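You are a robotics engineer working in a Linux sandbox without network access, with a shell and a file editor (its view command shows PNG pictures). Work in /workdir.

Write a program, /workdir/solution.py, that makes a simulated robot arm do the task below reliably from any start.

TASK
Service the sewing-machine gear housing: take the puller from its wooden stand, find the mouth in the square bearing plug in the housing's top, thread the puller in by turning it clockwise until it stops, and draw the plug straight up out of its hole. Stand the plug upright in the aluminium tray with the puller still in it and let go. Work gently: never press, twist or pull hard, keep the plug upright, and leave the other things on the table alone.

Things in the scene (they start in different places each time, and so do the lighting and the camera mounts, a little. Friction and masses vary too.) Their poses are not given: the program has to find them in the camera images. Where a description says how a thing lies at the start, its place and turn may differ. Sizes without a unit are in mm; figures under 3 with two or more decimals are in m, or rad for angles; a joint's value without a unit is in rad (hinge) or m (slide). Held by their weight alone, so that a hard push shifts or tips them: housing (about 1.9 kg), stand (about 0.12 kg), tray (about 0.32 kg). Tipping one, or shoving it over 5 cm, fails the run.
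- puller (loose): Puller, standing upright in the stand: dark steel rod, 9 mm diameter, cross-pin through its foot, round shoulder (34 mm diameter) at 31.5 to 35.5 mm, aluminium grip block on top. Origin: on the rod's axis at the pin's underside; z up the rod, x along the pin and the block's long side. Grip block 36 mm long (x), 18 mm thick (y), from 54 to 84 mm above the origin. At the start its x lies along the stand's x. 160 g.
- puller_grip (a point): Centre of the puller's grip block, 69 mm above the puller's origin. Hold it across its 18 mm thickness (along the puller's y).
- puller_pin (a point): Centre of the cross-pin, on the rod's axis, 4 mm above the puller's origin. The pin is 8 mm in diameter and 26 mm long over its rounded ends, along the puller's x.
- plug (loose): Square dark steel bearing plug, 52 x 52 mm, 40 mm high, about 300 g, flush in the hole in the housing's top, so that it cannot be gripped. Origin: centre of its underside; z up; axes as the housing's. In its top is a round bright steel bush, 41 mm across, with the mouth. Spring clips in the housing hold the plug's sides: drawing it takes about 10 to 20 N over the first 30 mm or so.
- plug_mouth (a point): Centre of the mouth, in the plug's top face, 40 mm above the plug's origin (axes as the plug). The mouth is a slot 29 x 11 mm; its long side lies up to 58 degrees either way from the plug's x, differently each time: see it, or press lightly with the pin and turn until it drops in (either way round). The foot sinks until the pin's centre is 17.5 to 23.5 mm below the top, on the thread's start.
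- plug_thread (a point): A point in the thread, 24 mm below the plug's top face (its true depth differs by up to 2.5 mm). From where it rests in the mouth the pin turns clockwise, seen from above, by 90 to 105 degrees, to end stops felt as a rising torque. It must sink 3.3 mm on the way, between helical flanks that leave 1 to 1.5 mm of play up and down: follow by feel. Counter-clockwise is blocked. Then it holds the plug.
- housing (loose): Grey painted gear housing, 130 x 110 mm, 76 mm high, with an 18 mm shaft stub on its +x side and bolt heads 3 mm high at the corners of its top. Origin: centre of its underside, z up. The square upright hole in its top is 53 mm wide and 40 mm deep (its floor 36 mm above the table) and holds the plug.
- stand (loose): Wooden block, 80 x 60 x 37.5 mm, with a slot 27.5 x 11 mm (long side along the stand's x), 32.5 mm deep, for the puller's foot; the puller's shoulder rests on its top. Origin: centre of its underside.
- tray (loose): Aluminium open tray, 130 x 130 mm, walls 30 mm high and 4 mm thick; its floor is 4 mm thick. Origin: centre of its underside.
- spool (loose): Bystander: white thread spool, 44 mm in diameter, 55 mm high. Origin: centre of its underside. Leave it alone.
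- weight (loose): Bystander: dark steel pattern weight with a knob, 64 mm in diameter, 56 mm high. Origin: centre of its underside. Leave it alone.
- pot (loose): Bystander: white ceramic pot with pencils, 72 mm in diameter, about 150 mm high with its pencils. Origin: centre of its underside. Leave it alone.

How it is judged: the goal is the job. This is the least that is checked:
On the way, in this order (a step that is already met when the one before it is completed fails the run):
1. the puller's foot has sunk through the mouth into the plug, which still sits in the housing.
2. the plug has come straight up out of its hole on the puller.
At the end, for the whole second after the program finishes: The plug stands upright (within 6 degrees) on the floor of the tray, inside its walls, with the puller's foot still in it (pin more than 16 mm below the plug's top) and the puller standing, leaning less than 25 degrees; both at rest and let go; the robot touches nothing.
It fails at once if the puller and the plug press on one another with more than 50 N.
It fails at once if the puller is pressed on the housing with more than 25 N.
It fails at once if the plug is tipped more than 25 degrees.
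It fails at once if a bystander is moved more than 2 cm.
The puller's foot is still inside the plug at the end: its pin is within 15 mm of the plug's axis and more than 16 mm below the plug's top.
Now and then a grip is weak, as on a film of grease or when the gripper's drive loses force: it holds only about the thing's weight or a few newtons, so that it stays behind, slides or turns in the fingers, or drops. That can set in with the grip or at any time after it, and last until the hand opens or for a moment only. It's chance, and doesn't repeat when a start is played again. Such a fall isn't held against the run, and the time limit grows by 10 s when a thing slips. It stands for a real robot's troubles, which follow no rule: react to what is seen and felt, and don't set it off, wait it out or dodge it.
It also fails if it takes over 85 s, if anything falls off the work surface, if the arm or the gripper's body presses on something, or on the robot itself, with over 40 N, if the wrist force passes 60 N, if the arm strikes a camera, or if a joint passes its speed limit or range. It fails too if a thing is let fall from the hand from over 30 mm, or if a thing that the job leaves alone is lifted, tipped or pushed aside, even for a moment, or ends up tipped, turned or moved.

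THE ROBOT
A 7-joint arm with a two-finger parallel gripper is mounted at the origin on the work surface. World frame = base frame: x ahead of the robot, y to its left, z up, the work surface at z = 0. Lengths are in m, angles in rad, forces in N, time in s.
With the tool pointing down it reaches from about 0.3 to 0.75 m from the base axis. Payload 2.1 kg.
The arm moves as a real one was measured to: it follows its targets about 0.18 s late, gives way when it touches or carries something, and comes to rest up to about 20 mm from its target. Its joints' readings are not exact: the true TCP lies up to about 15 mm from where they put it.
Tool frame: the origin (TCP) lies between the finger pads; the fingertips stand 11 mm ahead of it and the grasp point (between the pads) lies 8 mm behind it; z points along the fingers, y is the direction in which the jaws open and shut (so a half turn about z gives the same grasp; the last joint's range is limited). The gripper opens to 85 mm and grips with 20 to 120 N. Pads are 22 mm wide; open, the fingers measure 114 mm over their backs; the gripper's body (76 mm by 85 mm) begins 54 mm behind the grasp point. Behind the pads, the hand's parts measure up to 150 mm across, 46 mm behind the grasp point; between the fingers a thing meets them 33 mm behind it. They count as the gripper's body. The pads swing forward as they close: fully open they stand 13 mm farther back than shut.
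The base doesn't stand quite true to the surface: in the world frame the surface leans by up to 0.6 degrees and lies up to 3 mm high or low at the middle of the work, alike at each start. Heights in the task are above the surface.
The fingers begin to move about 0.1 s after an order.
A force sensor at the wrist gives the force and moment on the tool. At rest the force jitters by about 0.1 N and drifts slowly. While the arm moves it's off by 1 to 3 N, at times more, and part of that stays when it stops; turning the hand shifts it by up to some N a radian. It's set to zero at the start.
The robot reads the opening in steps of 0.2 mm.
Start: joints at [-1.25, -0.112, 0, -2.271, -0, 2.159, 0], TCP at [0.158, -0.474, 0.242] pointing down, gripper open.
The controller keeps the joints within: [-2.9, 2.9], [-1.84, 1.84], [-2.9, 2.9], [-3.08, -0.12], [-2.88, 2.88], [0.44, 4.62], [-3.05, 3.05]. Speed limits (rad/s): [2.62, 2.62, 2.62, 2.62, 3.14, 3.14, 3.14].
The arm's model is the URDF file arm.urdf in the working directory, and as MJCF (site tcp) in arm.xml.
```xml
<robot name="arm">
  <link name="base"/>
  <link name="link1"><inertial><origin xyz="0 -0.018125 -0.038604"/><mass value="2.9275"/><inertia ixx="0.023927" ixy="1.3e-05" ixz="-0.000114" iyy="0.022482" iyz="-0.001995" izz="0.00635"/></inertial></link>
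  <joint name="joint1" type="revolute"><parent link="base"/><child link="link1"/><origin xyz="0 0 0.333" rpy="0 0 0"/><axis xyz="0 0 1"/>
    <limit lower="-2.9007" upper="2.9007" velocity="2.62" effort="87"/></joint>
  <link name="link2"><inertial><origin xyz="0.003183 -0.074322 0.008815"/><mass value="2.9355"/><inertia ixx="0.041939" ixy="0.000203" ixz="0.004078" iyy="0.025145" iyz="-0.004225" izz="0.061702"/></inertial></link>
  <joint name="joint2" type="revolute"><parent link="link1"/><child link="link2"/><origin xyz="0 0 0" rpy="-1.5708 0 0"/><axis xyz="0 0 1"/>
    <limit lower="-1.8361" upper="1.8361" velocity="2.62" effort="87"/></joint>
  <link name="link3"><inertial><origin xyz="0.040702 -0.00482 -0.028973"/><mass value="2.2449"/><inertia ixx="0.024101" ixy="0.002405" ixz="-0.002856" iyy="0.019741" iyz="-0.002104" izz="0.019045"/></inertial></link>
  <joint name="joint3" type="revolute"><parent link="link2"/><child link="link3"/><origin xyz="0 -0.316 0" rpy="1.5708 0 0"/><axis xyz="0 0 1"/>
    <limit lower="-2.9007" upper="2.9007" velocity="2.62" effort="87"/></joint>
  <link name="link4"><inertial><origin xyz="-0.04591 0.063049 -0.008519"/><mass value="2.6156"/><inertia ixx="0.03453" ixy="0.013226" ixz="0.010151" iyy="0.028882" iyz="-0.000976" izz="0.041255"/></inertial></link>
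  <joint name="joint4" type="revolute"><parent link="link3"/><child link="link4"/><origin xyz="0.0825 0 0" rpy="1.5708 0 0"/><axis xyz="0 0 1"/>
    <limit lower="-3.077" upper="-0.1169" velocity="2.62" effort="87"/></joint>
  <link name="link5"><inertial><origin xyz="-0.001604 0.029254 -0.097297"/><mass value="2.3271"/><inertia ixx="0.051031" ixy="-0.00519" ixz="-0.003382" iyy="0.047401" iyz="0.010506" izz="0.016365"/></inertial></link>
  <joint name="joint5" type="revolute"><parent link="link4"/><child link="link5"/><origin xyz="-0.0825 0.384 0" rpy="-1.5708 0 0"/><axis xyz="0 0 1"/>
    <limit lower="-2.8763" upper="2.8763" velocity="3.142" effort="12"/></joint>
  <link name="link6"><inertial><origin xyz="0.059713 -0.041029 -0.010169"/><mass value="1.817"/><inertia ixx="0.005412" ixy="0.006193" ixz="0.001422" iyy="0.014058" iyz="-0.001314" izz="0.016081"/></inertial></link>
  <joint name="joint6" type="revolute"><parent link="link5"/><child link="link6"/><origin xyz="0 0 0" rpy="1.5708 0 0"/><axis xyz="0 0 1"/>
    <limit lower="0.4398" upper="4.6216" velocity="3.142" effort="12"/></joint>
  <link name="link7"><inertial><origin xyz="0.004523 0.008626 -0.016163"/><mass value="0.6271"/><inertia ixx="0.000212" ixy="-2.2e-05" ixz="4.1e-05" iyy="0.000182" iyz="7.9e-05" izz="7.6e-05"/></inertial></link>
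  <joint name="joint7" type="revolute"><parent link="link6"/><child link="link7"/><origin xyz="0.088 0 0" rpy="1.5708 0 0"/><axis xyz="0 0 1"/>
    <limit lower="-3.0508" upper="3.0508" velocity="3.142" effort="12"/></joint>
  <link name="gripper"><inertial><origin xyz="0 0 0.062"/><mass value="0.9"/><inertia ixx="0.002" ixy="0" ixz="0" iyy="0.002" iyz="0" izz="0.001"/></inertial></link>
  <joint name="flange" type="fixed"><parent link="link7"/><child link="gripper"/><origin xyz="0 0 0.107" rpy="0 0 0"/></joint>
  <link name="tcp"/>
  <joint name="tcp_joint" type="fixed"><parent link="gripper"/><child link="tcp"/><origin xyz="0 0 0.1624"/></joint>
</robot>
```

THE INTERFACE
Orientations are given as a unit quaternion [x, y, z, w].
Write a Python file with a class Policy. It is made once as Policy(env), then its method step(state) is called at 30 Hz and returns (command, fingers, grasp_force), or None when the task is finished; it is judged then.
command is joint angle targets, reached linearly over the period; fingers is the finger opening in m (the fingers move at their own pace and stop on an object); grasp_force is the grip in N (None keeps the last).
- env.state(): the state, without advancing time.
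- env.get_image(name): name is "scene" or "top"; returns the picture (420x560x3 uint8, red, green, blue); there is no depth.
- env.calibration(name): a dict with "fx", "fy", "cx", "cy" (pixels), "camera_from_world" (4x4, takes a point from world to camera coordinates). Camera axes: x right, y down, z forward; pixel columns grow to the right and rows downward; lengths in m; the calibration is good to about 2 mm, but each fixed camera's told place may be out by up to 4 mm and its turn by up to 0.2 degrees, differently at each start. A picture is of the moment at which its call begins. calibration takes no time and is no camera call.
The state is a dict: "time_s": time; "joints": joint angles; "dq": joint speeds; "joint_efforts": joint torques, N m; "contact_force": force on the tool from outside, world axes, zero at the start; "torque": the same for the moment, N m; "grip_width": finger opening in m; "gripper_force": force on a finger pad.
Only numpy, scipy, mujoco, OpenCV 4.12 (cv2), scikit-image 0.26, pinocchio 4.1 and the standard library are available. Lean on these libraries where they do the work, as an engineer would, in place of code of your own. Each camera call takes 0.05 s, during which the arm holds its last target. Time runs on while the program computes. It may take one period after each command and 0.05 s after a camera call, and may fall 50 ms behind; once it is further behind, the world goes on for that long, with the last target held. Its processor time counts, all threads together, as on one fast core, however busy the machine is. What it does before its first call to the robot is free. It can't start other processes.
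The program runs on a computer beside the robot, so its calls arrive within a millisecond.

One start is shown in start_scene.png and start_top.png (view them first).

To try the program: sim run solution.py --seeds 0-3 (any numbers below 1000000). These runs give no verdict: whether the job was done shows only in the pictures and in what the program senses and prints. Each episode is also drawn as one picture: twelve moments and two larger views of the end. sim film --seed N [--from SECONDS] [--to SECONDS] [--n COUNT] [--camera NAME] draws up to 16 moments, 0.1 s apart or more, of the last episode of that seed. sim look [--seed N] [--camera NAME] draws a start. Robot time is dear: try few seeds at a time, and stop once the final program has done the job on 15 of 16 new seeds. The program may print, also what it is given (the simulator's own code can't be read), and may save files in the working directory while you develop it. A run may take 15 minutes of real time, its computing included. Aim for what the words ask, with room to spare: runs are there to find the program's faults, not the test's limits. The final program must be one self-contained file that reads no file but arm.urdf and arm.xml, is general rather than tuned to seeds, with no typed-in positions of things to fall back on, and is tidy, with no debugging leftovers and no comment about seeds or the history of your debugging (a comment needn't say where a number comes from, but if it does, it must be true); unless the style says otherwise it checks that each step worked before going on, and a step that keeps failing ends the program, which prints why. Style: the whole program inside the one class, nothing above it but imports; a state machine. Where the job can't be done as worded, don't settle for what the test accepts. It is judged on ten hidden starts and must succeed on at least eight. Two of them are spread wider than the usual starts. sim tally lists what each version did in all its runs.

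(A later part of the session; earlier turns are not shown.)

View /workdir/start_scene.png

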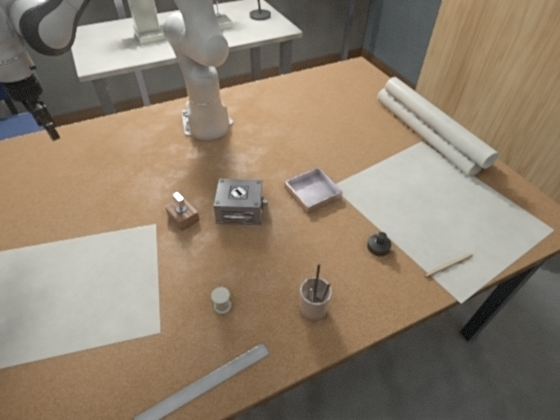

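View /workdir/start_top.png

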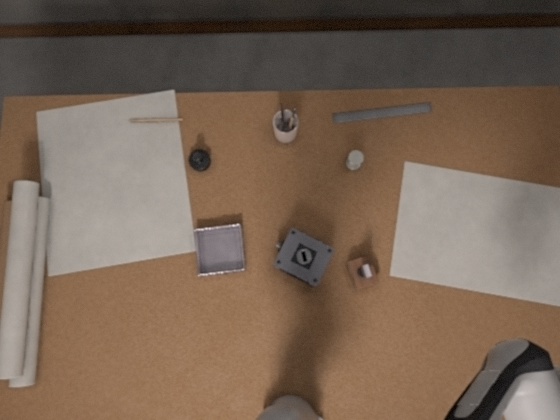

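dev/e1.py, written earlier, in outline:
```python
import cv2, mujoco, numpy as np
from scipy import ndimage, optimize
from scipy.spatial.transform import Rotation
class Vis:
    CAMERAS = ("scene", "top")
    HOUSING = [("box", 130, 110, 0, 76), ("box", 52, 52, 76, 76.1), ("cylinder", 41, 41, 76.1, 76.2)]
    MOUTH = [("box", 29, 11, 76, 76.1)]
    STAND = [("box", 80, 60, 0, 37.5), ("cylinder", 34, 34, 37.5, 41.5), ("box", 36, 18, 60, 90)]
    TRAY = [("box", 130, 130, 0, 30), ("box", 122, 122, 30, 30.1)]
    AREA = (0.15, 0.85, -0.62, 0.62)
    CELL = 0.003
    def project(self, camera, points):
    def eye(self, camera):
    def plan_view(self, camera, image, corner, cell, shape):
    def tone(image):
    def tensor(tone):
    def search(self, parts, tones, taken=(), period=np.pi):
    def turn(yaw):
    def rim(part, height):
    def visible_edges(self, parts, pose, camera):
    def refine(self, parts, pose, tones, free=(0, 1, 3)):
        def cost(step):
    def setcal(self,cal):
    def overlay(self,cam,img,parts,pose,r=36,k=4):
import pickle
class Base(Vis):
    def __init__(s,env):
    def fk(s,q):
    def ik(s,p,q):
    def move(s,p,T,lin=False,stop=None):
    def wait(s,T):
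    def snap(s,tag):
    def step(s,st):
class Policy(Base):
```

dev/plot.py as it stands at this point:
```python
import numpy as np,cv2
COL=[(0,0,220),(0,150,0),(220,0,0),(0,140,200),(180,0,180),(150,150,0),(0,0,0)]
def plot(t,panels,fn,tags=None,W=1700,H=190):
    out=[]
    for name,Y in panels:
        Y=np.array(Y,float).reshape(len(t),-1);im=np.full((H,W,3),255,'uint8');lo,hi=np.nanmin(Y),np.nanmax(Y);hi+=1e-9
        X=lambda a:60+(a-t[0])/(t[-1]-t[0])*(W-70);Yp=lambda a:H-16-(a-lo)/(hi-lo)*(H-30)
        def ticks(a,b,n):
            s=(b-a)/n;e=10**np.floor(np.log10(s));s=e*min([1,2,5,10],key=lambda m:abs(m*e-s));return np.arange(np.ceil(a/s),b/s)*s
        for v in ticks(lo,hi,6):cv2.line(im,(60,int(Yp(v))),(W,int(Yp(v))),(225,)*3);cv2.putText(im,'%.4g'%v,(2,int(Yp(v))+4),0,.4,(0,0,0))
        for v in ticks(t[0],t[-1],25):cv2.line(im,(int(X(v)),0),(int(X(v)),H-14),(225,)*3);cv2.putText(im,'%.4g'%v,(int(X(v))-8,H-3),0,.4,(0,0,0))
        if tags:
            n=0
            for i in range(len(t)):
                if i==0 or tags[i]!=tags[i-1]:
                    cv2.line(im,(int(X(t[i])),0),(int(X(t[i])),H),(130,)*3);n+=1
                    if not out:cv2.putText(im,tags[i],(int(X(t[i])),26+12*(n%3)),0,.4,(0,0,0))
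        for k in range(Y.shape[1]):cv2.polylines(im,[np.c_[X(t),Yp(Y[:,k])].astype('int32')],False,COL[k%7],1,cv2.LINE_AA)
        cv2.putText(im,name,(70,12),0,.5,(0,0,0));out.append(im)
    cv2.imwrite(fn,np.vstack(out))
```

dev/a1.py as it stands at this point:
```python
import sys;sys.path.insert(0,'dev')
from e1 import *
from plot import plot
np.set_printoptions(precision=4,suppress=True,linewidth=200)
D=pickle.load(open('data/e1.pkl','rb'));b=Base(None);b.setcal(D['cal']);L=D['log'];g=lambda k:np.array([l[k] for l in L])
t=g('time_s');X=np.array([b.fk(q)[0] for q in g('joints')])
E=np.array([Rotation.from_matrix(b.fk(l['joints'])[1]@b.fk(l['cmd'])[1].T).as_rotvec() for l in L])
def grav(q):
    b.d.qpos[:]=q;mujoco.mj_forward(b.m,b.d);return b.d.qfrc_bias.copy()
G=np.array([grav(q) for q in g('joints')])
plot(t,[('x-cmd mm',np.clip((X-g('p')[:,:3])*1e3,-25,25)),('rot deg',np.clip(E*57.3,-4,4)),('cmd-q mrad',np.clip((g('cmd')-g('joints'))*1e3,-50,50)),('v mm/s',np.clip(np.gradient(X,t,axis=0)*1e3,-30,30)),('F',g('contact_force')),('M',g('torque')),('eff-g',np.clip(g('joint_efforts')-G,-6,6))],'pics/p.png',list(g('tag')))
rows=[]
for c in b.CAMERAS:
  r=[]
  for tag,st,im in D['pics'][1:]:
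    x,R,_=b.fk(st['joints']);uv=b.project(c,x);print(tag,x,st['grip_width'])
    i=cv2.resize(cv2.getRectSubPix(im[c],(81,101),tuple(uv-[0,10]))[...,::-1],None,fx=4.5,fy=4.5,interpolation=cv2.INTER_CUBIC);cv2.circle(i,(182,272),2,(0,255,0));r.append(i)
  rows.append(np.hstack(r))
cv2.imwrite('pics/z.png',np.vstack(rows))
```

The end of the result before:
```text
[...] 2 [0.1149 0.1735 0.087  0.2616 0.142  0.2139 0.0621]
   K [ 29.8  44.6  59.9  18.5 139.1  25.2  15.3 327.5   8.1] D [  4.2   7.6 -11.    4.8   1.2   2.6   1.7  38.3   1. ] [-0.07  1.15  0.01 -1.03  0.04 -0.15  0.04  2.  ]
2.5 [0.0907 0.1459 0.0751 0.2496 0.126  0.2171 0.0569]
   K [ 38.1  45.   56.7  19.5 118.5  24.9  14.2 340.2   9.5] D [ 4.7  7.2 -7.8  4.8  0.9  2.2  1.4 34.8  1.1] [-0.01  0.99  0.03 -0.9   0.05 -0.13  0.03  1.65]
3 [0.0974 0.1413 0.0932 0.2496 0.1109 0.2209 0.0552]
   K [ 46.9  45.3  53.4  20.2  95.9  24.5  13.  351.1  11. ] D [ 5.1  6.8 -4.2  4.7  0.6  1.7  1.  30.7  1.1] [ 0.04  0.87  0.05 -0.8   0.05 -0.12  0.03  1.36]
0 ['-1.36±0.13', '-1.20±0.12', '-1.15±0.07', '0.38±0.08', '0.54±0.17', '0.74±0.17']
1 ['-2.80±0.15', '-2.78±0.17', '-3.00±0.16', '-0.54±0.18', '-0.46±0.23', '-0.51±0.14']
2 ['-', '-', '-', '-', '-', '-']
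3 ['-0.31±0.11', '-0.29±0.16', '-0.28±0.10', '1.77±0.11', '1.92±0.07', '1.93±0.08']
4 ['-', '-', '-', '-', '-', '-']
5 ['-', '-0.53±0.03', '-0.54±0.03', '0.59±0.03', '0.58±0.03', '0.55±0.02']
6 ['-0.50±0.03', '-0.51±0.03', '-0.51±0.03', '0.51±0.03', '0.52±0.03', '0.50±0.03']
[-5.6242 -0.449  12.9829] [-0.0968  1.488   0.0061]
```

```bash
cd /workdir; cat > dev/a3.py <<'E'
exec(open('dev/a1.py').read().split("plot(t,")[0])
Q=g('joints');C=g('cmd');V=g('dq');U=g('joint_efforts')-G;J=np.array([b.fk(q)[2] for q in Q])
idx=np.arange(6,len(t))
for off in (0,.1,.1624,.2):
  Jf=[]
  for q,j in zip(Q,J):
    r=-off*b.fk(q)[1][:,2];Jf.append(np.vstack([j[:3]+np.cross(j[3:].T,r).T,j[3:]]))
  for delay in (2,2.5,3):
    k=int(delay);f=delay-k;e=(1-f)*C[idx-k]+f*C[idx-k-1]-Q[idx]
    A=[]
    for n,i in enumerate(idx):
        j=Jf[i];A.append(np.c_[np.diag(e[n]),j.T*(j@e[n]),-np.diag(V[i]),-j[:3].T@j[:3]@V[i],-j[3:].T@j[3:]@V[i],np.eye(7),j[2]])
    A=np.vstack(A);y=U[idx].ravel();s=np.linalg.lstsq(A,y,rcond=None)[0];print(off,delay,(A@s-y).reshape(-1,7).std(0));print('   K',s[:13].round(1),'D',s[13:22].round(1),s[22:].round(2))
E
python3 dev/a3.py
```

```text
0 2 [0.12   0.1456 0.105  0.1604 0.1056 0.1505 0.0615]
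   K [ 43.4  42.3  40.4  24.2 112.6  27.5  11.3 263.4 287.1 347.2  20.5  -2.8  12.7] D [ 5.8  7.5 -9.9  6.1 -0.1  2.7  1.2 33.3  1.6] [-0.04  0.58 -0.01 -0.55 -0.   -0.02  0.03  1.13]
0 2.5 [0.092  0.1175 0.1131 0.1354 0.1015 0.1521 0.056 ]
   K [ 52.6  42.7  37.1  24.8  91.2  27.5  10.1 275.7 297.8 358.5  21.6  -1.6  14.2] D [ 6.3  7.1 -6.6  5.9 -0.2  2.3  0.9 30.2  1.7] [ 0.02  0.41  0.01 -0.42 -0.   -0.    0.02  0.76]
0 3 [0.093  0.1155 0.1384 0.1293 0.1009 0.1555 0.0531]
   K [ 62.3  43.   33.6  25.   67.6  27.4   8.9 286.9 306.7 368.2  22.6  -0.5  15.7] D [ 6.6  6.6 -2.9  5.6 -0.3  1.9  0.6 26.5  1.6] [ 0.07  0.28  0.02 -0.32  0.    0.01  0.02  0.46]
0.1 2 [0.1115 0.1229 0.0781 0.1234 0.0576 0.0766 0.0431]
   K [ 32.1  34.8  49.6  24.5  46.8  26.7  11.7 315.8 334.5 367.5  18.4   6.5  12.4] D [  4.4   6.7 -13.7   6.   -0.5   2.9   1.4  38.7   1.8] [-0.03  0.37  0.03 -0.39 -0.01 -0.03  0.02  0.71]
0.1 2.5 [0.0735 0.0818 0.0566 0.0846 0.0536 0.0778 0.0352]
   K [ 39.9  34.9  47.1  24.6  27.2  26.7  10.6 339.2 353.  380.7  20.    7.9  13.9] D [  4.9   6.3 -10.2   5.8  -0.6   2.5   1.1  35.8   1.8] [ 0.03  0.16  0.05 -0.23 -0.01 -0.01  0.02  0.28]
0.1 3 [0.0601 0.0738 0.0659 0.0718 0.0559 0.0847 0.0313]
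   K [ 48.3  35.   44.4  24.    5.5  26.8   9.3 364.  371.  392.2  21.5   9.2  15.6] D [ 5.2  5.9 -6.   5.4 -0.7  2.1  0.8 32.1  1.8] [ 0.08 -0.01  0.07 -0.1  -0.01  0.01  0.01 -0.09]
0.1624 2 [0.1101 0.1239 0.0879 0.1184 0.0409 0.0473 0.0363]
   K [ 27.1  29.8  53.9  26.5 -14.2  25.5  11.9 337.6 353.7 376.8  12.7  10.6  12.4] D [  3.7   6.3 -15.4   6.2  -1.3   2.9   1.5  40.9   1.9] [-0.03  0.23  0.05 -0.26 -0.01 -0.04  0.02  0.44]
0.1624 2.5 [0.0708 0.0762 0.0562 0.0731 0.0305 0.0365 0.0286]
   K [ 33.9  29.5  52.1  26.3 -33.9  25.5  10.7 367.9 377.  391.6  14.7  12.2  13.9] D [  4.2   5.9 -11.8   5.9  -1.4   2.6   1.2  38.1   2. ] [ 0.03 -0.02  0.07 -0.07 -0.01 -0.01  0.01 -0.06]
0.1624 3 [0.0535 0.0591 0.047  0.0514 0.0282 0.0309 0.0266]
   K [ 41.1  29.1  50.2  25.4 -55.8  25.6   9.4 402.3 401.4 404.9  16.6  13.7  15.6] D [ 4.5  5.6 -7.5  5.4 -1.4  2.2  0.9 34.7  2. ] [ 0.09 -0.23  0.09  0.09 -0.01  0.02  0.01 -0.5 ]
0.2 2 [0.1098 0.1337 0.0933 0.1275 0.0567 0.083  0.0349]
   K [ 25.8  27.   55.1  28.5 -57.9  24.5  11.8 341.2 357.9 379.6   7.7  12.   12.5] D [  3.5   6.2 -16.    6.4  -2.    2.9   1.5  41.3   2. ] [-0.02  0.17  0.05 -0.19 -0.01 -0.05  0.02  0.33]
0.2 2.5 [0.0707 0.0873 0.0607 0.086  0.0457 0.0765 0.0283]
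   K [ 32.1  26.4  53.7  28.3 -78.5  24.5  10.7 374.  383.1 395.2   9.8  13.7  14.1] D [  4.    5.9 -12.4   6.1  -2.    2.6   1.2  38.7   2. ] [ 0.03 -0.1   0.07  0.02 -0.01 -0.02  0.01 -0.22]
0.2 3 [0.0536 0.0686 0.0459 0.067  0.0387 0.0708 0.0285]
   K [  38.7   25.7   52.2   27.4 -101.5   24.5    9.4  412.1  410.2  409.3   11.8   15.1   15.8] D [ 4.2  5.6 -8.2  5.6 -2.1  2.3  1.  35.4  2.1] [ 0.09 -0.34  0.1   0.2  -0.02  0.01  0.   -0.7 ]
```

```bash
cd /workdir; cat > dev/a4.py <<'E'
exec(open('dev/a1.py').read().split("plot(t,")[0])
Q=g('joints');C=g('cmd');V=g('dq');U=g('joint_efforts')-G
A=[];y=[]
for i in range(10,len(t)):
    _,R,j=b.fk(Q[i]);j[:3]+=np.cross(j[3:].T,-.1624*R[:,2]).T
    K=np.diag([40,30,50,25,35,25,10])+j.T@np.diag([400]*3+[15]*3)@j;Dm=np.diag([4,6,5,5,3,2,1])+j.T@np.diag([37]*3+[2]*3)@j
    A.append(np.c_[np.array([K@(C[i-k]-Q[i]) for k in range(1,8)]).T,-Dm@V[i],np.eye(7)]);y.append(U[i])
A=np.vstack(A);y=np.ravel(y);s=np.linalg.lstsq(A,y,rcond=None)[0];print(s,(A@s-y).reshape(-1,7).std(0))
m=(t>32.3)&(t<37);print(np.c_[t,X*1e3,g('contact_force')][m][::6])
m=(t>7.8)&(t<9.9);print(g('grip_width')[m]*1e3,g('gripper_force')[m][-5:])
E
python3 dev/a4.py
```

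```text
[-0.1315  0.4248  0.6773  0.0358 -0.0431 -0.1458  0.175   0.9399  0.0671  0.0609  0.0937 -0.1256 -0.0048 -0.0313  0.0083] [0.0623 0.0714 0.0682 0.0622 0.0286 0.0336 0.0265]
[[ 32.3167 518.7643  57.3197  98.6039  -0.2216  -0.1231  -0.401 ]
 [ 32.5167 518.8702  57.3492  96.5895  -2.2244  -0.382    4.2464]
 [ 32.7167 518.849   57.3465  96.5665  -2.395   -0.3045   4.3396]
 [ 32.9167 518.8395  57.3305  96.4957  -3.0404  -0.3731   6.5153]
 [ 33.1167 518.8503  57.3406  96.4684  -3.8642  -0.3279   8.9785]
 [ 33.3167 518.8034  57.3143  96.3878  -4.6835  -0.6205  11.2817]
 [ 33.5167 518.8175  57.3264  96.3453  -5.4071  -0.5769  13.0341]
 [ 33.7167 518.7848  57.352   96.3105  -5.547   -0.6111  13.1412]
 [ 33.9167 518.865   57.3137  96.3941  -5.4239  -0.4744  12.8158]
 [ 34.1167 518.8395  57.3085  96.3691  -5.5307  -0.5769  13.0026]
 [ 34.3167 518.804   57.327   96.3494  -5.3967  -0.4447  12.9388]
 [ 34.6167 518.8363  57.2807  96.3649  -5.3562  -0.4933  12.7482]
 [ 34.8167 518.8406  57.3469  96.3691  -5.4177  -0.5641  12.6357]
 [ 35.0167 518.8327  57.2901  96.3627  -5.1055  -0.4699  11.3335]
 [ 35.2167 518.8665  57.3283  96.4511  -4.6539  -0.3836   9.8926]
 [ 35.4167 518.9008  57.294   96.4789  -4.6297  -0.514    8.4667]
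 [ 35.6167 518.8814  57.3499  96.5165  -4.1604  -0.2752   7.018 ]
 [ 35.8167 518.9425  57.3579  96.5832  -3.787   -0.3657   5.716 ]
 [ 36.0167 518.9472  57.3429  96.6002  -3.5807  -0.3976   4.4578]
 [ 36.2167 518.9763  57.3385  96.6774  -2.4384  -0.1322   2.4753]
 [ 36.4167 518.9749  57.3138  96.6789  -1.1641  -0.014    0.6893]
 [ 36.6167 519.076   57.3442  96.9271  -1.0622   0.0505  -0.132 ]
 [ 36.8167 519.8189  57.4634  98.5397  -0.5209  -0.0722  -0.0915]]
[85.077 85.077 85.077 81.558 77.211 72.864 68.103 63.342 58.581 53.613 48.645 45.333 45.126 44.919 44.919 44.919 44.919 44.919 44.919 44.919 44.919 44.919 44.919 44.919 44.919 44.919 44.919 44.919
 44.919 44.919 44.919 44.919 44.919 41.4   36.639 31.671 26.703 21.735 16.767 11.799  6.624  1.656  0.207  0.     0.     0.     0.     0.     0.     0.     0.     0.     0.     0.     0.     0.
  0.     0.     0.     0.   ] [0. 0. 0. 0. 0.]
```

```bash
cd /workdir; cat > dev/tune.py <<'E'
import sys;sys.path.insert(0,'dev')
from e1 import *
from plot import plot
from multiprocessing import Pool
import itertools
np.set_printoptions(precision=2,suppress=True,linewidth=200)
FR=np.array([.8,1.2,.8,1.05,.6,.56,.51]);BI=np.array([-.38,-1.75,0,.76,0,0,0])
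def KD(b,q):
    _,R,j=b.fk(q);j[:3]+=np.cross(j[3:].T,-.1624*R[:,2]).T
    return np.diag([40,30,50,25,35,25,10])+j.T*([400]*3+[15]*3)@j,np.diag([4,6,5,5,3,2,1])+j.T*([37]*3+[2]*3)@j
def run(seed,lam,ki,ff,e0,show=False):
    rg=np.random.default_rng(seed);b=Base(None);m=mujoco.MjModel.from_xml_path('arm.xml');m.opt.gravity[:]=0;m.opt.timestep=1/600;m.opt.noslip_iterations=3
    m.dof_frictionloss[:]=FR*rg.uniform(.7,1.3,7);bias=BI+rg.normal(0,.3,7)*FR;d=mujoco.MjData(m)
    W=[([.45,-.2,.22,-.4],.5),([.55,.3,.2,.3],2),([.55,.3,.13,.3],1),([.55,.3,.13,.3],1),([.555,.297,.13,.3],.5),([.555,.297,.13,.3],1),([.555,.297,.09,.3],3),([.555,.297,.11,.3],.8),([.553,.298,.11,.3],.4),([.553,.298,.11,.3],1),([.553,.298,.11,-1.3],3),([.553,.298,.11,-1.3],1)]
    P=[];a=np.array(W[0][0]);ends=[]
    for p,T in W:
        u=np.arange(1,int(T*30)+1)/int(T*30);u=u**3*(10-15*u+6*u*u);P+=list(a+np.outer(u,p-a));a=np.array(p);ends.append(len(P)-1)
    qr=np.array([-.4,0,0,-2.2,0,2.2,0]);qr=b.ik(P[0],b.ik(P[0],qr));d.qpos[:]=qr;H=[qr]*4;I=BI.copy();C=[qr]*4;E=[];vp=np.zeros(7)
    for p in P:
        q=d.qpos+rg.normal(0,3e-5,7);qr=b.ik(p,qr);v=(qr-H[-1])*30;H.append(qr);ref=.6*H[-4]+.4*H[-3];e=ref-q;K,D=KD(b,q)
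        E.append(b.fk(q)[2]@e)
        I=I+ki/30*(K@np.clip(e,-.005,.005)+e0*FR*np.clip(e/.001,-1,1))
        mujoco.mj_crb(b.m,b.d);mujoco.mj_forward(b.m,b.d);Ma=np.zeros(7);mujoco.mj_mulM(b.m,b.d,Ma,(v-vp)*30)
        tau=D@(1.5*v-.5*vp)+Ma+ff*FR*np.clip(v/.01+e/lam,-1,1)+I;vp=v
        C.append(qr+np.linalg.solve(K,tau))
        for k in range(20):
            s=(k+.5)/20+.4;c=C[-4]+(C[-3]-C[-4])*s if s<1 else C[-3]+(C[-2]-C[-3])*(s-1)
            d.qfrc_applied[:]=K@(c-d.qpos)-D@d.qvel-bias;mujoco.mj_step(m,d)
    E=np.array(E);n=np.linalg.norm(E[:,:3],axis=1)*1e3
    if show:return E
    return n[ends[2]:].mean(),n[ends[2]:].max(),n.max(),n[[ends[3],ends[5],ends[9],ends[11]]].mean(),np.abs(E[ends[2]:,3:]).max()*57.3,np.mean([np.abs(np.diff(E[k-12:k,:3],axis=0)).sum()*1e3 for k in (ends[3],ends[5],ends[9])])
def job(a):return a,np.mean([run(s,*a) for s in range(4)],0)
if __name__=='__main__':
    with Pool(4) as p:
        for a,r in p.map(job,list(itertools.product((.004,.008,.016),(1,2,4),(.7,.9),(0,.3)))):print(a,r)
E
OMP_NUM_THREADS=1 python3 dev/tune.py
```

```text
(0.004, 1, 0.7, 0) [1.34 3.76 4.75 1.2  0.84 1.02]
(0.004, 1, 0.7, 0.3) [1.04 3.41 4.18 0.74 0.47 1.26]
(0.004, 1, 0.9, 0) [0.86 2.25 4.69 0.84 0.55 0.96]
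(0.004, 1, 0.9, 0.3) [0.8  2.96 4.75 0.59 0.54 1.1 ]
(0.004, 2, 0.7, 0) [0.99 3.73 4.44 0.76 0.81 1.13]
(0.004, 2, 0.7, 0.3) [1.12 3.93 4.94 0.85 0.71 1.82]
(0.004, 2, 0.9, 0) [0.83 2.73 4.62 0.75 0.58 1.02]
(0.004, 2, 0.9, 0.3) [0.9  3.93 5.62 0.66 0.64 1.29]
(0.004, 4, 0.7, 0) [1.08 4.09 4.79 0.95 0.59 1.79]
(0.004, 4, 0.7, 0.3) [1.09 3.6  6.13 0.53 0.56 2.04]
(0.004, 4, 0.9, 0) [0.82 3.05 4.89 0.67 0.56 1.58]
(0.004, 4, 0.9, 0.3) [1.07 4.08 6.82 0.54 0.41 2.28]
(0.008, 1, 0.7, 0) [1.39 3.78 4.68 1.2  0.91 0.95]
(0.008, 1, 0.7, 0.3) [1.18 3.69 4.33 0.87 0.52 1.14]
(0.008, 1, 0.9, 0) [1.09 2.47 4.68 1.04 0.67 0.92]
(0.008, 1, 0.9, 0.3) [0.97 3.08 4.85 0.69 0.67 1.12]
(0.008, 2, 0.7, 0) [1.06 3.7  4.35 0.85 0.87 1.07]
(0.008, 2, 0.7, 0.3) [1.18 3.94 4.98 0.9  0.82 1.61]
(0.008, 2, 0.9, 0) [0.98 3.05 4.62 0.87 0.64 1.01]
(0.008, 2, 0.9, 0.3) [0.97 3.64 5.77 0.59 0.68 1.47]
(0.008, 4, 0.7, 0) [1.2  3.97 4.72 1.01 0.63 1.8 ]
(0.008, 4, 0.7, 0.3) [1.42 4.94 6.52 0.99 0.56 2.09]
(0.008, 4, 0.9, 0) [0.95 3.14 5.02 0.73 0.7  1.45]
(0.008, 4, 0.9, 0.3) [1.23 4.48 7.32 0.65 0.63 2.38]
(0.016, 1, 0.7, 0) [1.55 3.93 4.58 1.24 0.91 0.95]
(0.016, 1, 0.7, 0.3) [1.24 3.73 4.28 1.04 0.58 1.13]
(0.016, 1, 0.9, 0) [1.31 2.62 4.68 1.21 0.74 0.91]
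(0.016, 1, 0.9, 0.3) [1.23 3.3  4.94 0.97 0.74 1.07]
(0.016, 2, 0.7, 0) [1.14 3.72 4.3  0.92 0.89 1.08]
(0.016, 2, 0.7, 0.3) [1.36 3.88 5.21 1.18 0.58 1.93]
(0.016, 2, 0.9, 0) [1.05 3.41 4.85 0.97 0.71 1.  ]
(0.016, 2, 0.9, 0.3) [1.16 3.96 6.07 0.82 0.79 1.75]
(0.016, 4, 0.7, 0) [1.3  4.06 4.83 1.48 0.67 1.89]
(0.016, 4, 0.7, 0.3) [1.48 4.42 6.87 1.1  0.59 2.51]
(0.016, 4, 0.9, 0) [1.2  3.5  5.48 1.18 0.77 1.76]
(0.016, 4, 0.9, 0.3) [1.42 4.8  7.43 1.   0.61 2.95]
```

```bash
cd /workdir; sed -i 's/def run(seed,lam,ki,ff,e0,show=False)/def run(seed,lam,ki,ff,e0,kp,ad,show=False)/; s/vp=np.zeros(7)$/vp=np.zeros(7);F=ff*FR;S=[np.zeros(7)]*3/' dev/tune.py
python3 - <<'E'
s=open('/workdir/dev/tune.py').read()
s=s.replace("tau=D@(1.5*v-.5*vp)+Ma+ff*FR*np.clip(v/.01+e/lam,-1,1)+I;vp=v","sg=np.clip(v/.005+e/lam,-1,1);S.append(np.clip(v/.01,-1,1));F=np.clip(F+ad/30*S[-4]*(K@np.clip(e,-.005,.005)),.5*FR,1.4*FR);tau=D@(1.5*v-.5*vp)+Ma+F*sg+I+kp*K@e;vp=v")
s=s.replace("itertools.product((.004,.008,.016),(1,2,4),(.7,.9),(0,.3))","itertools.product((.001,.002,.004),(1,2),(.85,),(0,.1),(0,.5),(0,1))")
open('/workdir/dev/tune.py','w').write(s)
E
OMP_NUM_THREADS=1 python3 dev/tune.py
```

```text
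(0.001, 1, 0.85, 0, 0, 0) [0.8  2.54 4.78 0.65 0.41 0.99]
(0.001, 1, 0.85, 0, 0, 1) [0.43 1.81 4.57 0.35 0.18 0.97]
(0.001, 1, 0.85, 0, 0.5, 0) [0.65 2.03 3.77 0.54 0.31 0.9 ]
(0.001, 1, 0.85, 0, 0.5, 1) [0.33 1.34 3.56 0.27 0.18 0.91]
(0.001, 1, 0.85, 0.1, 0, 0) [0.75 2.36 4.43 0.57 0.44 0.96]
(0.001, 1, 0.85, 0.1, 0, 1) [0.4  1.97 4.39 0.25 0.23 0.99]
(0.001, 1, 0.85, 0.1, 0.5, 0) [0.56 1.97 3.55 0.4  0.35 0.92]
(0.001, 1, 0.85, 0.1, 0.5, 1) [0.33 1.42 3.39 0.24 0.2  0.91]
(0.001, 2, 0.85, 0, 0, 0) [0.7  2.35 4.47 0.58 0.38 0.98]
(0.001, 2, 0.85, 0, 0, 1) [0.39 1.87 4.48 0.24 0.16 1.04]
(0.001, 2, 0.85, 0, 0.5, 0) [0.51 2.03 3.56 0.34 0.29 0.96]
(0.001, 2, 0.85, 0, 0.5, 1) [0.32 1.62 3.4  0.25 0.14 0.92]
(0.001, 2, 0.85, 0.1, 0, 0) [0.61 2.37 4.45 0.45 0.39 1.18]
(0.001, 2, 0.85, 0.1, 0, 1) [0.38 2.05 4.41 0.23 0.35 1.11]
(0.001, 2, 0.85, 0.1, 0.5, 0) [0.46 2.27 3.42 0.22 0.32 0.95]
(0.001, 2, 0.85, 0.1, 0.5, 1) [0.32 1.85 3.27 0.17 0.32 0.95]
(0.002, 1, 0.85, 0, 0, 0) [0.84 2.38 4.64 0.74 0.47 0.99]
(0.002, 1, 0.85, 0, 0, 1) [0.47 2.08 4.56 0.44 0.2  0.98]
(0.002, 1, 0.85, 0, 0.5, 0) [0.69 1.92 3.69 0.61 0.37 0.91]
(0.002, 1, 0.85, 0, 0.5, 1) [0.43 1.6  3.52 0.43 0.17 0.9 ]
(0.002, 1, 0.85, 0.1, 0, 0) [0.76 2.36 4.43 0.64 0.58 0.99]
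(0.002, 1, 0.85, 0.1, 0, 1) [0.52 2.45 4.36 0.46 0.38 1.11]
(0.002, 1, 0.85, 0.1, 0.5, 0) [0.59 2.22 3.51 0.46 0.47 0.93]
(0.002, 1, 0.85, 0.1, 0.5, 1) [0.42 1.59 3.35 0.32 0.33 0.92]
(0.002, 2, 0.85, 0, 0, 0) [0.73 2.41 4.49 0.59 0.51 1.01]
(0.002, 2, 0.85, 0, 0, 1) [0.46 2.1  4.48 0.3  0.32 1.2 ]
(0.002, 2, 0.85, 0, 0.5, 0) [0.58 2.17 3.53 0.42 0.31 0.95]
(0.002, 2, 0.85, 0, 0.5, 1) [0.39 1.63 3.35 0.31 0.24 0.9 ]
(0.002, 2, 0.85, 0.1, 0, 0) [0.68 2.66 4.51 0.57 0.51 1.18]
(0.002, 2, 0.85, 0.1, 0, 1) [0.51 2.81 4.57 0.29 0.5  1.42]
(0.002, 2, 0.85, 0.1, 0.5, 0) [0.53 2.32 3.46 0.28 0.5  0.95]
(0.002, 2, 0.85, 0.1, 0.5, 1) [0.45 1.86 3.29 0.36 0.49 0.91]
(0.004, 1, 0.85, 0, 0, 0) [0.91 2.44 4.6  0.88 0.59 0.98]
(0.004, 1, 0.85, 0, 0, 1) [0.64 2.34 4.54 0.63 0.27 0.99]
(0.004, 1, 0.85, 0, 0.5, 0) [0.83 2.22 3.75 0.87 0.43 0.92]
(0.004, 1, 0.85, 0, 0.5, 1) [0.54 2.11 3.55 0.62 0.21 0.91]
(0.004, 1, 0.85, 0.1, 0, 0) [0.87 2.53 4.41 0.77 0.7  0.99]
(0.004, 1, 0.85, 0.1, 0, 1) [0.69 2.81 4.35 0.66 0.52 1.08]
(0.004, 1, 0.85, 0.1, 0.5, 0) [0.74 2.53 3.63 0.69 0.55 0.94]
(0.004, 1, 0.85, 0.1, 0.5, 1) [0.56 2.28 3.48 0.64 0.43 0.91]
(0.004, 2, 0.85, 0, 0, 0) [0.8  2.45 4.47 0.71 0.68 1.01]
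(0.004, 2, 0.85, 0, 0, 1) [0.67 2.75 4.48 0.55 0.52 1.28]
(0.004, 2, 0.85, 0, 0.5, 0) [0.74 2.69 3.73 0.62 0.34 0.98]
(0.004, 2, 0.85, 0, 0.5, 1) [0.63 2.47 3.59 0.69 0.43 0.93]
(0.004, 2, 0.85, 0.1, 0, 0) [0.78 2.97 4.58 0.62 0.67 1.25]
(0.004, 2, 0.85, 0.1, 0, 1) [0.72 3.1  4.61 0.29 0.65 1.62]
(0.004, 2, 0.85, 0.1, 0.5, 0) [0.63 3.17 3.87 0.42 0.59 1.07]
(0.004, 2, 0.85, 0.1, 0.5, 1) [0.67 2.41 3.37 0.61 0.6  0.97]
```

```bash
cd /workdir; python3 -c "
import mujoco;print(mujoco.mj_multiRay.__doc__)"; cat > dev/a5.py <<'E'
exec(open('dev/a1.py').read().split("t=g(")[0])
r=[]
for tag,st,im in D['pics'][1:5]:
    x,R,_=b.fk(st['joints']);uv=b.project('scene',x-[0,0,.009]).round();k=10
    i=cv2.getRectSubPix(im['scene'],(45,51),tuple(uv-[0,10]))[...,::-1];i=cv2.resize((255*(i/255)**.6).astype('uint8'),None,fx=k,fy=k,interpolation=cv2.INTER_CUBIC);j=i.copy()
    w=st['grip_width']*1e3;back=56.9-np.sqrt(57.15**2-(w/2-4.9)**2)
    for s in(-1,1):
      P=np.array([[a,s*(w/2+c),11-back-d] for a in(-11,11) for c in(0,8) for d in(0,37.5)])/1e3
      U=(b.project('scene',P@R.T+x)-uv+[22.5,35.5])*k
      cv2.polylines(j,[cv2.convexHull(U.astype('int32'))],True,(0,255,0))
    r.append(np.vstack([i,j]))
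cv2.imwrite('pics/z.png',np.hstack(r))
E
python3 dev/a5.py
```

View /workdir/pics/z.png

```text
mj_multiRay(m: mujoco._structs.MjModel, d: mujoco._structs.MjData, pnt: typing.Annotated[numpy.typing.NDArray[numpy.float64], "[3, 1]"], vec: typing.Annotated[numpy.typing.NDArray[numpy.float64], "[m, 1]"], geomgroup: typing.Annotated[numpy.typing.NDArray[numpy.uint8], "[6, 1]"] | None, flg_static: bool, bodyexclude: typing.SupportsInt | typing.SupportsIndex, geomid: typing.Annotated[numpy.typing.NDArray[numpy.int32], "[m, 1]", "flags.writeable"], dist: typing.Annotated[numpy.typing.NDArray[numpy.float64], "[m, 1]", "flags.writeable"], normal: typing.Annotated[numpy.typing.NDArray[numpy.float64], "[m, 1]", "flags.writeable"] | None, nray: typing.SupportsInt | typing.SupportsIndex, cutoff: typing.SupportsFloat | typing.SupportsIndex) -> None

Intersect multiple rays emanating from a single point, compute normals if given. Similar semantics to mj_ray, but vec, normal and dist are arrays. Geoms further than cutoff are ignored.
```

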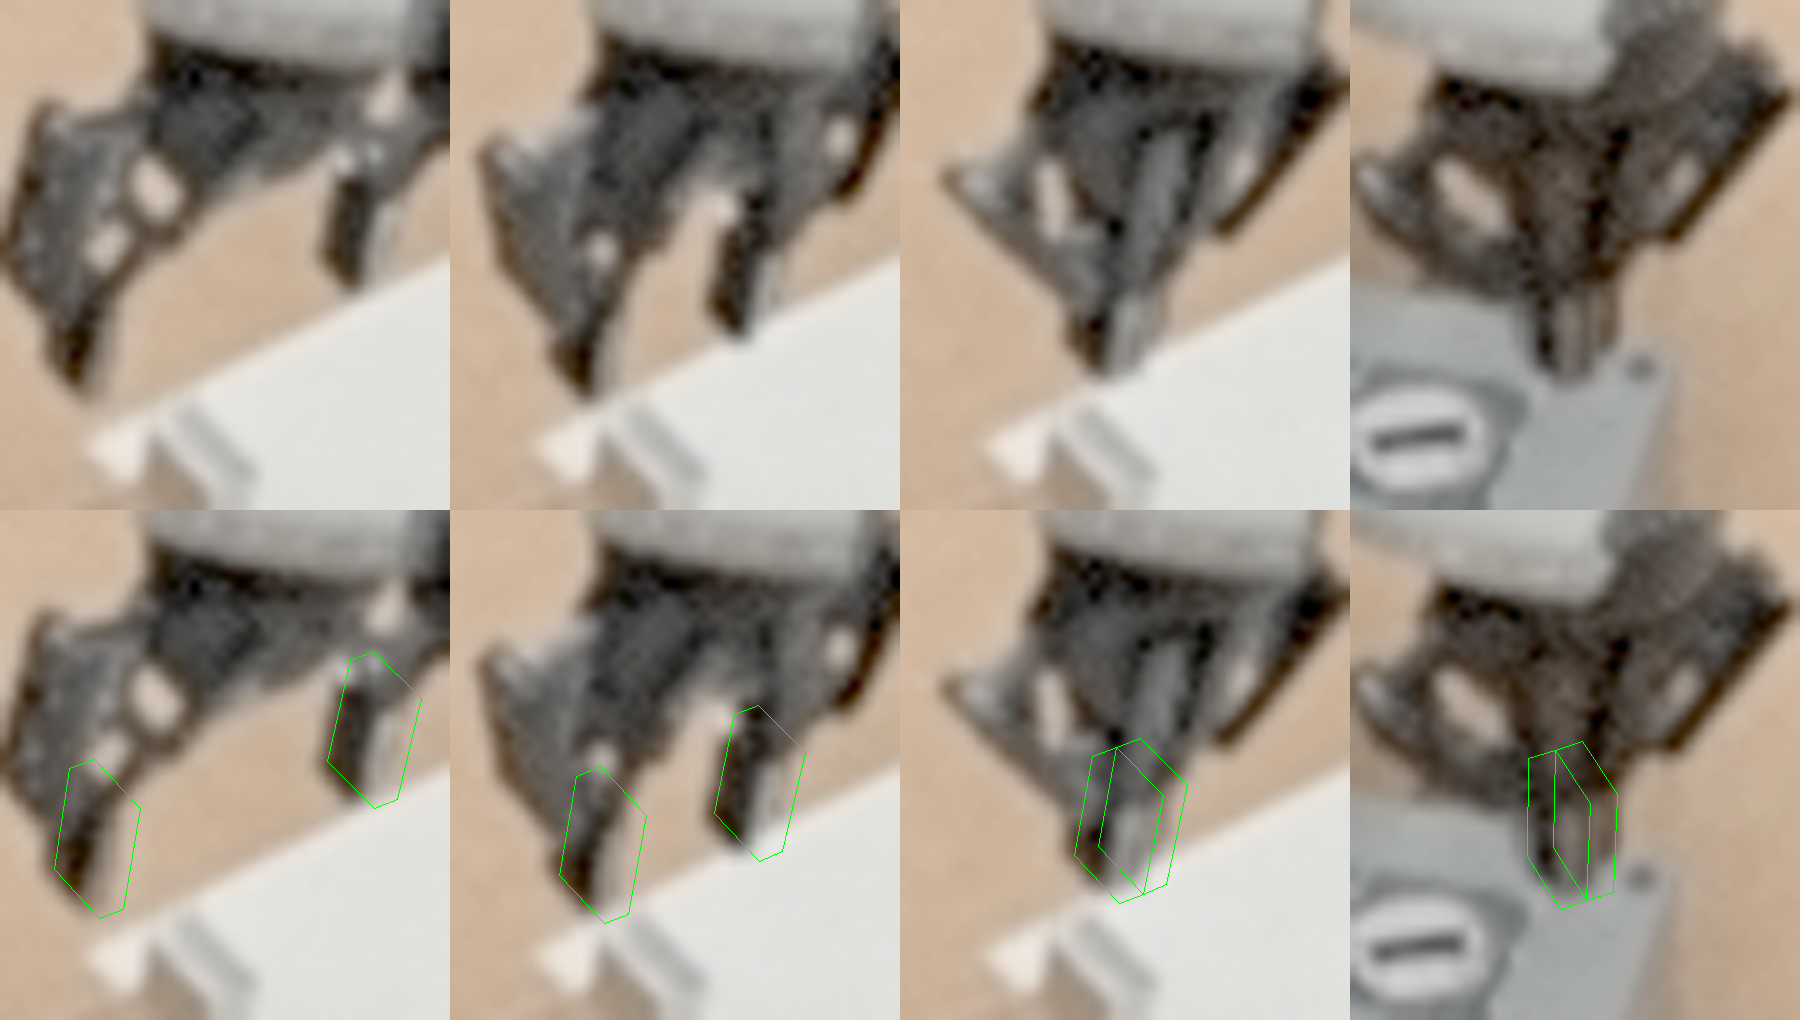

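```bash
cd /workdir; cat > dev/p_arm.py <<'E'
    # ------------------------------------------------------------------ arm

    def kinematics(self, joints):
        """TCP position, rotation and Jacobian."""
        self.data.qpos[:] = joints
        mujoco.mj_fwdPosition(self.model, self.data)
        jacobian = np.zeros((6, 7))
        mujoco.mj_jacSite(self.model, self.data, jacobian[:3], jacobian[3:], self.model.site("tcp").id)
        tcp = self.data.site("tcp")
        return tcp.xpos.copy(), tcp.xmat.reshape(3, 3).copy(), jacobian

    def solve_joints(self, pose, joints):
        """Joints for a pose of the downward hand; joint 3 is left where it is."""
        wanted = self.turn(pose[3]) @ np.diag([1, -1, -1])
        joints, used = joints.copy(), [0, 1, 3, 4, 5, 6]
        for _ in range(3):
            position, rotation, jacobian = self.kinematics(joints)
            error = np.r_[pose[:3] - position, Rotation.from_matrix(wanted @ rotation.T).as_rotvec()]
            joints[used] += np.linalg.solve(jacobian[:, used], error)
        return joints

    def sense(self, state):
        self.state = state
        position, rotation, _ = self.kinematics(state["joints"])
        yaw = np.arctan2(rotation[1, 0], rotation[0, 0])
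        self.pose = np.r_[position, self.nearest(yaw, state["joints"][0] - state["joints"][6], 2 * np.pi)]
        self.wrenches.append(np.r_[state["contact_force"], state["torque"]])

    def felt(self, count=2):
        """Mean wrench over the last readings, less the tare."""
        return np.mean(list(self.wrenches)[-count:], axis=0) - self.tare

    def servo(self):
        """Joint targets that make the soft, sticky arm follow self.goal closely."""
        self.plan.append(self.solve_joints(self.goal, self.plan[-1]))
        speeds = np.diff(self.plan, axis=0) / self.DT
        error = 0.6 * self.plan[-4] + 0.4 * self.plan[-3] - self.state["joints"]

        _, rotation, jacobian = self.kinematics(self.state["joints"])
        flange = jacobian.copy()
        flange[:3] -= np.cross(jacobian[3:].T, self.HAND_LENGTH * rotation[:, 2]).T
        stiffness = np.diag(self.JOINT_STIFFNESS) + flange.T * self.FLANGE_STIFFNESS @ flange
        damping = np.diag(self.JOINT_DAMPING) + flange.T * self.FLANGE_DAMPING @ flange
        inertial = np.zeros(7)
        mujoco.mj_mulM(self.model, self.data, inertial, (speeds[-1] - speeds[-3]) / (2 * self.DT))

        missing = stiffness @ error * min(1, 0.005 / max(abs(error).max(), 1e-9))
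        self.bias += 2 * missing * self.DT
        if not self.touching:
            self.friction += np.clip(speeds[-4] / 0.01, -1, 1) * missing * self.DT
            self.friction = np.clip(self.friction, 0.5 * self.FRICTION, 1.4 * self.FRICTION)
        sliding = np.clip(speeds[-1] / 0.005 + error / 0.0015, -1, 1)
        torque = (inertial + damping @ speeds[-1] + 0.5 * stiffness @ error + self.friction * sliding
                  + self.bias + jacobian[2] * self.lift)
        target = self.plan[-1] + np.linalg.solve(stiffness, torque)
        return np.clip(target, *(self.model.jnt_range + [0.03, -0.03]).T)

    def move(self, *waypoints, speed=0.3):
        """Go smoothly through the waypoints, rounding the corners between them."""
        start = self.goal.copy()
        legs = np.diff([start, *waypoints], axis=0)
        spans = 0.4 + np.maximum(np.linalg.norm(legs[:, :3], axis=1) / speed, abs(legs[:, 3]) / 1.1)
        begins = np.r_[0, np.cumsum(spans[:-1] - 0.3)]
        for t in np.arange(self.DT, begins[-1] + spans[-1] + self.DT, self.DT):
            u = np.clip((t - begins) / spans, 0, 1)
            self.goal = start + u ** 3 * (10 - 15 * u + 6 * u * u) @ legs
            yield

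    def pause(self, seconds):
        for _ in range(round(seconds / self.DT)):
            yield

    @staticmethod
    def nearest(angle, near, period=np.pi):
        return near + (angle - near + period / 2) % period - period / 2
E
cat > dev/e2_.py <<'E'
from collections import deque
import pickle,os
class Policy(Vis):
    DT = 1 / 30
    HAND_LENGTH = 0.1624
    JOINT_STIFFNESS = [40, 30, 50, 25, 35, 25, 10]
    JOINT_DAMPING = [4, 6, 5, 5, 3, 2, 1]
    FLANGE_STIFFNESS = [400, 400, 400, 15, 15, 15]
    FLANGE_DAMPING = [37, 37, 37, 2, 2, 2]
    FRICTION = np.array([0.8, 1.2, 0.7, 1.05, 0.5, 0.55, 0.5])
    def __init__(self,env):
        cv2.setNumThreads(1);self.env=env
        self.model=mujoco.MjModel.from_xml_path('arm.xml');self.data=mujoco.MjData(self.model)
        self.wrenches=deque(maxlen=15);self.tare=np.zeros(6);self.bias=np.array([-.38,-1.75,0,.76,0,0,0]);self.friction=.85*self.FRICTION
        self.touching=False;self.lift=0;self.gen=None;self.log=[];self.pics=[];self.opening=.085
    def snap(s,tag):
        im={'scene':s.env.get_image('scene')};s.pics.append((tag,s.env.state(),im))
    def step(s,st):
        s.sense(st)
        if s.gen is None:
            s.goal=s.pose.copy();s.plan=deque([s.solve_joints(s.goal,st['joints'])]*5,maxlen=5);s.gen=s.run()
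            s.cal={n:s.env.calibration(n) for n in s.CAMERAS};s.setcal(s.cal)
        try: next(s.gen)
        except StopIteration:
            pickle.dump(dict(log=s.log,pics=s.pics,cal=s.cal),open('/workdir/data/e2_%d.pkl'%(s.eye('top')[0]*1e4),'wb'));return None
        c=s.servo();s.log.append(dict(st,cmd=c,goal=s.goal.copy(),pose=s.pose,fr=s.friction.copy(),bias=s.bias.copy()));return c,s.opening,40
    def run(s):
        im={n:s.env.get_image(n) for n in s.CAMERAS};s.pics.append(('start',s.state,im));T={n:s.tone(i) for n,i in im.items()}
        H=s.search(s.HOUSING,T)[0]
        S=s.refine(s.STAND,s.search(s.STAND,T,[(H,.09)])[0],T)[0];S[3]=-1.2
        yield
        s.opening=.045
        yield from s.move([.45,-.2,.26,-.8],S+[0,0,.26,0],S+[0,0,.135,0])
        for k in range(7):
            yield from s.move(S+[0,0,.135,.4*k]);yield from s.pause(.4);s.snap('w')
        s.opening=0;yield from s.pause(.7);s.snap('w')
E
cat dev/vis.py dev/e2_.py dev/p_arm.py > dev/e2.py; sim run dev/e2.py --seeds 0,7,9; ls data | grep e2
cat > dev/a6.py <<'E'
import sys,glob,pickle,numpy as np;sys.path.insert(0,'dev')
from plot import plot
P=[]
for f in sorted(glob.glob('data/e2_*')):
  L=pickle.load(open(f,'rb'))['log'];g=lambda k:np.array([l[k] for l in L]);print(L[-1]['fr'].round(2),L[-1]['bias'].round(2))
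G=g('goal');E=g('pose')-.6*np.roll(G,3,0)-.4*np.roll(G,2,0);E[:3]=0
plot(g('time_s'),[('pose',g('pose')),('err',E*[1e3,1e3,1e3,57.3]),('cmd-q',np.clip((g('cmd')-g('joints'))*1e3,-70,70)),('fr',g('fr')),('bias',g('bias')),('F',g('contact_force'))],'pics/p.png')
E
python3 dev/a6.py
```

View /workdir/pics/p.png

```text
seed 0: ran (16.12 s, 1.38 s of it while the program computed)
  peaks (forces smoothed over 0.04 s; joint_speed as a share of its limit): {'wrist_N': 2.32, 'joint_speed': 0.4}
seed 7: ran (14.59 s, 1.36 s of it while the program computed)
  peaks (forces smoothed over 0.04 s; joint_speed as a share of its limit): {'wrist_N': 2.5, 'joint_speed': 0.37}
seed 9: ran (15.62 s, 1.39 s of it while the program computed)
  peaks (forces smoothed over 0.04 s; joint_speed as a share of its limit): {'wrist_N': 2.24, 'joint_speed': 0.45}
seed 0 drawn, picture: /workdir/pics/film_20_0.png
seed 7 drawn, picture: /workdir/pics/film_20_7.png
seed 9 drawn, picture: /workdir/pics/film_20_9.png
3 run
e2_3352.pkl
e2_3461.pkl
e2_3530.pkl
[0.96 0.99 0.6  0.97 0.43 0.56 0.56] [ 0.19 -2.    0.18  0.51 -0.07 -0.21 -0.11]
[0.91 0.94 0.6  1.05 0.43 0.57 0.55] [-0.17 -2.34 -0.13  0.27 -0.03 -0.25 -0.1 ]
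[0.8  0.74 0.6  1.12 0.43 0.56 0.55] [-1.02 -2.99 -0.6   0.73 -0.09  0.12 -0.1 ]
```

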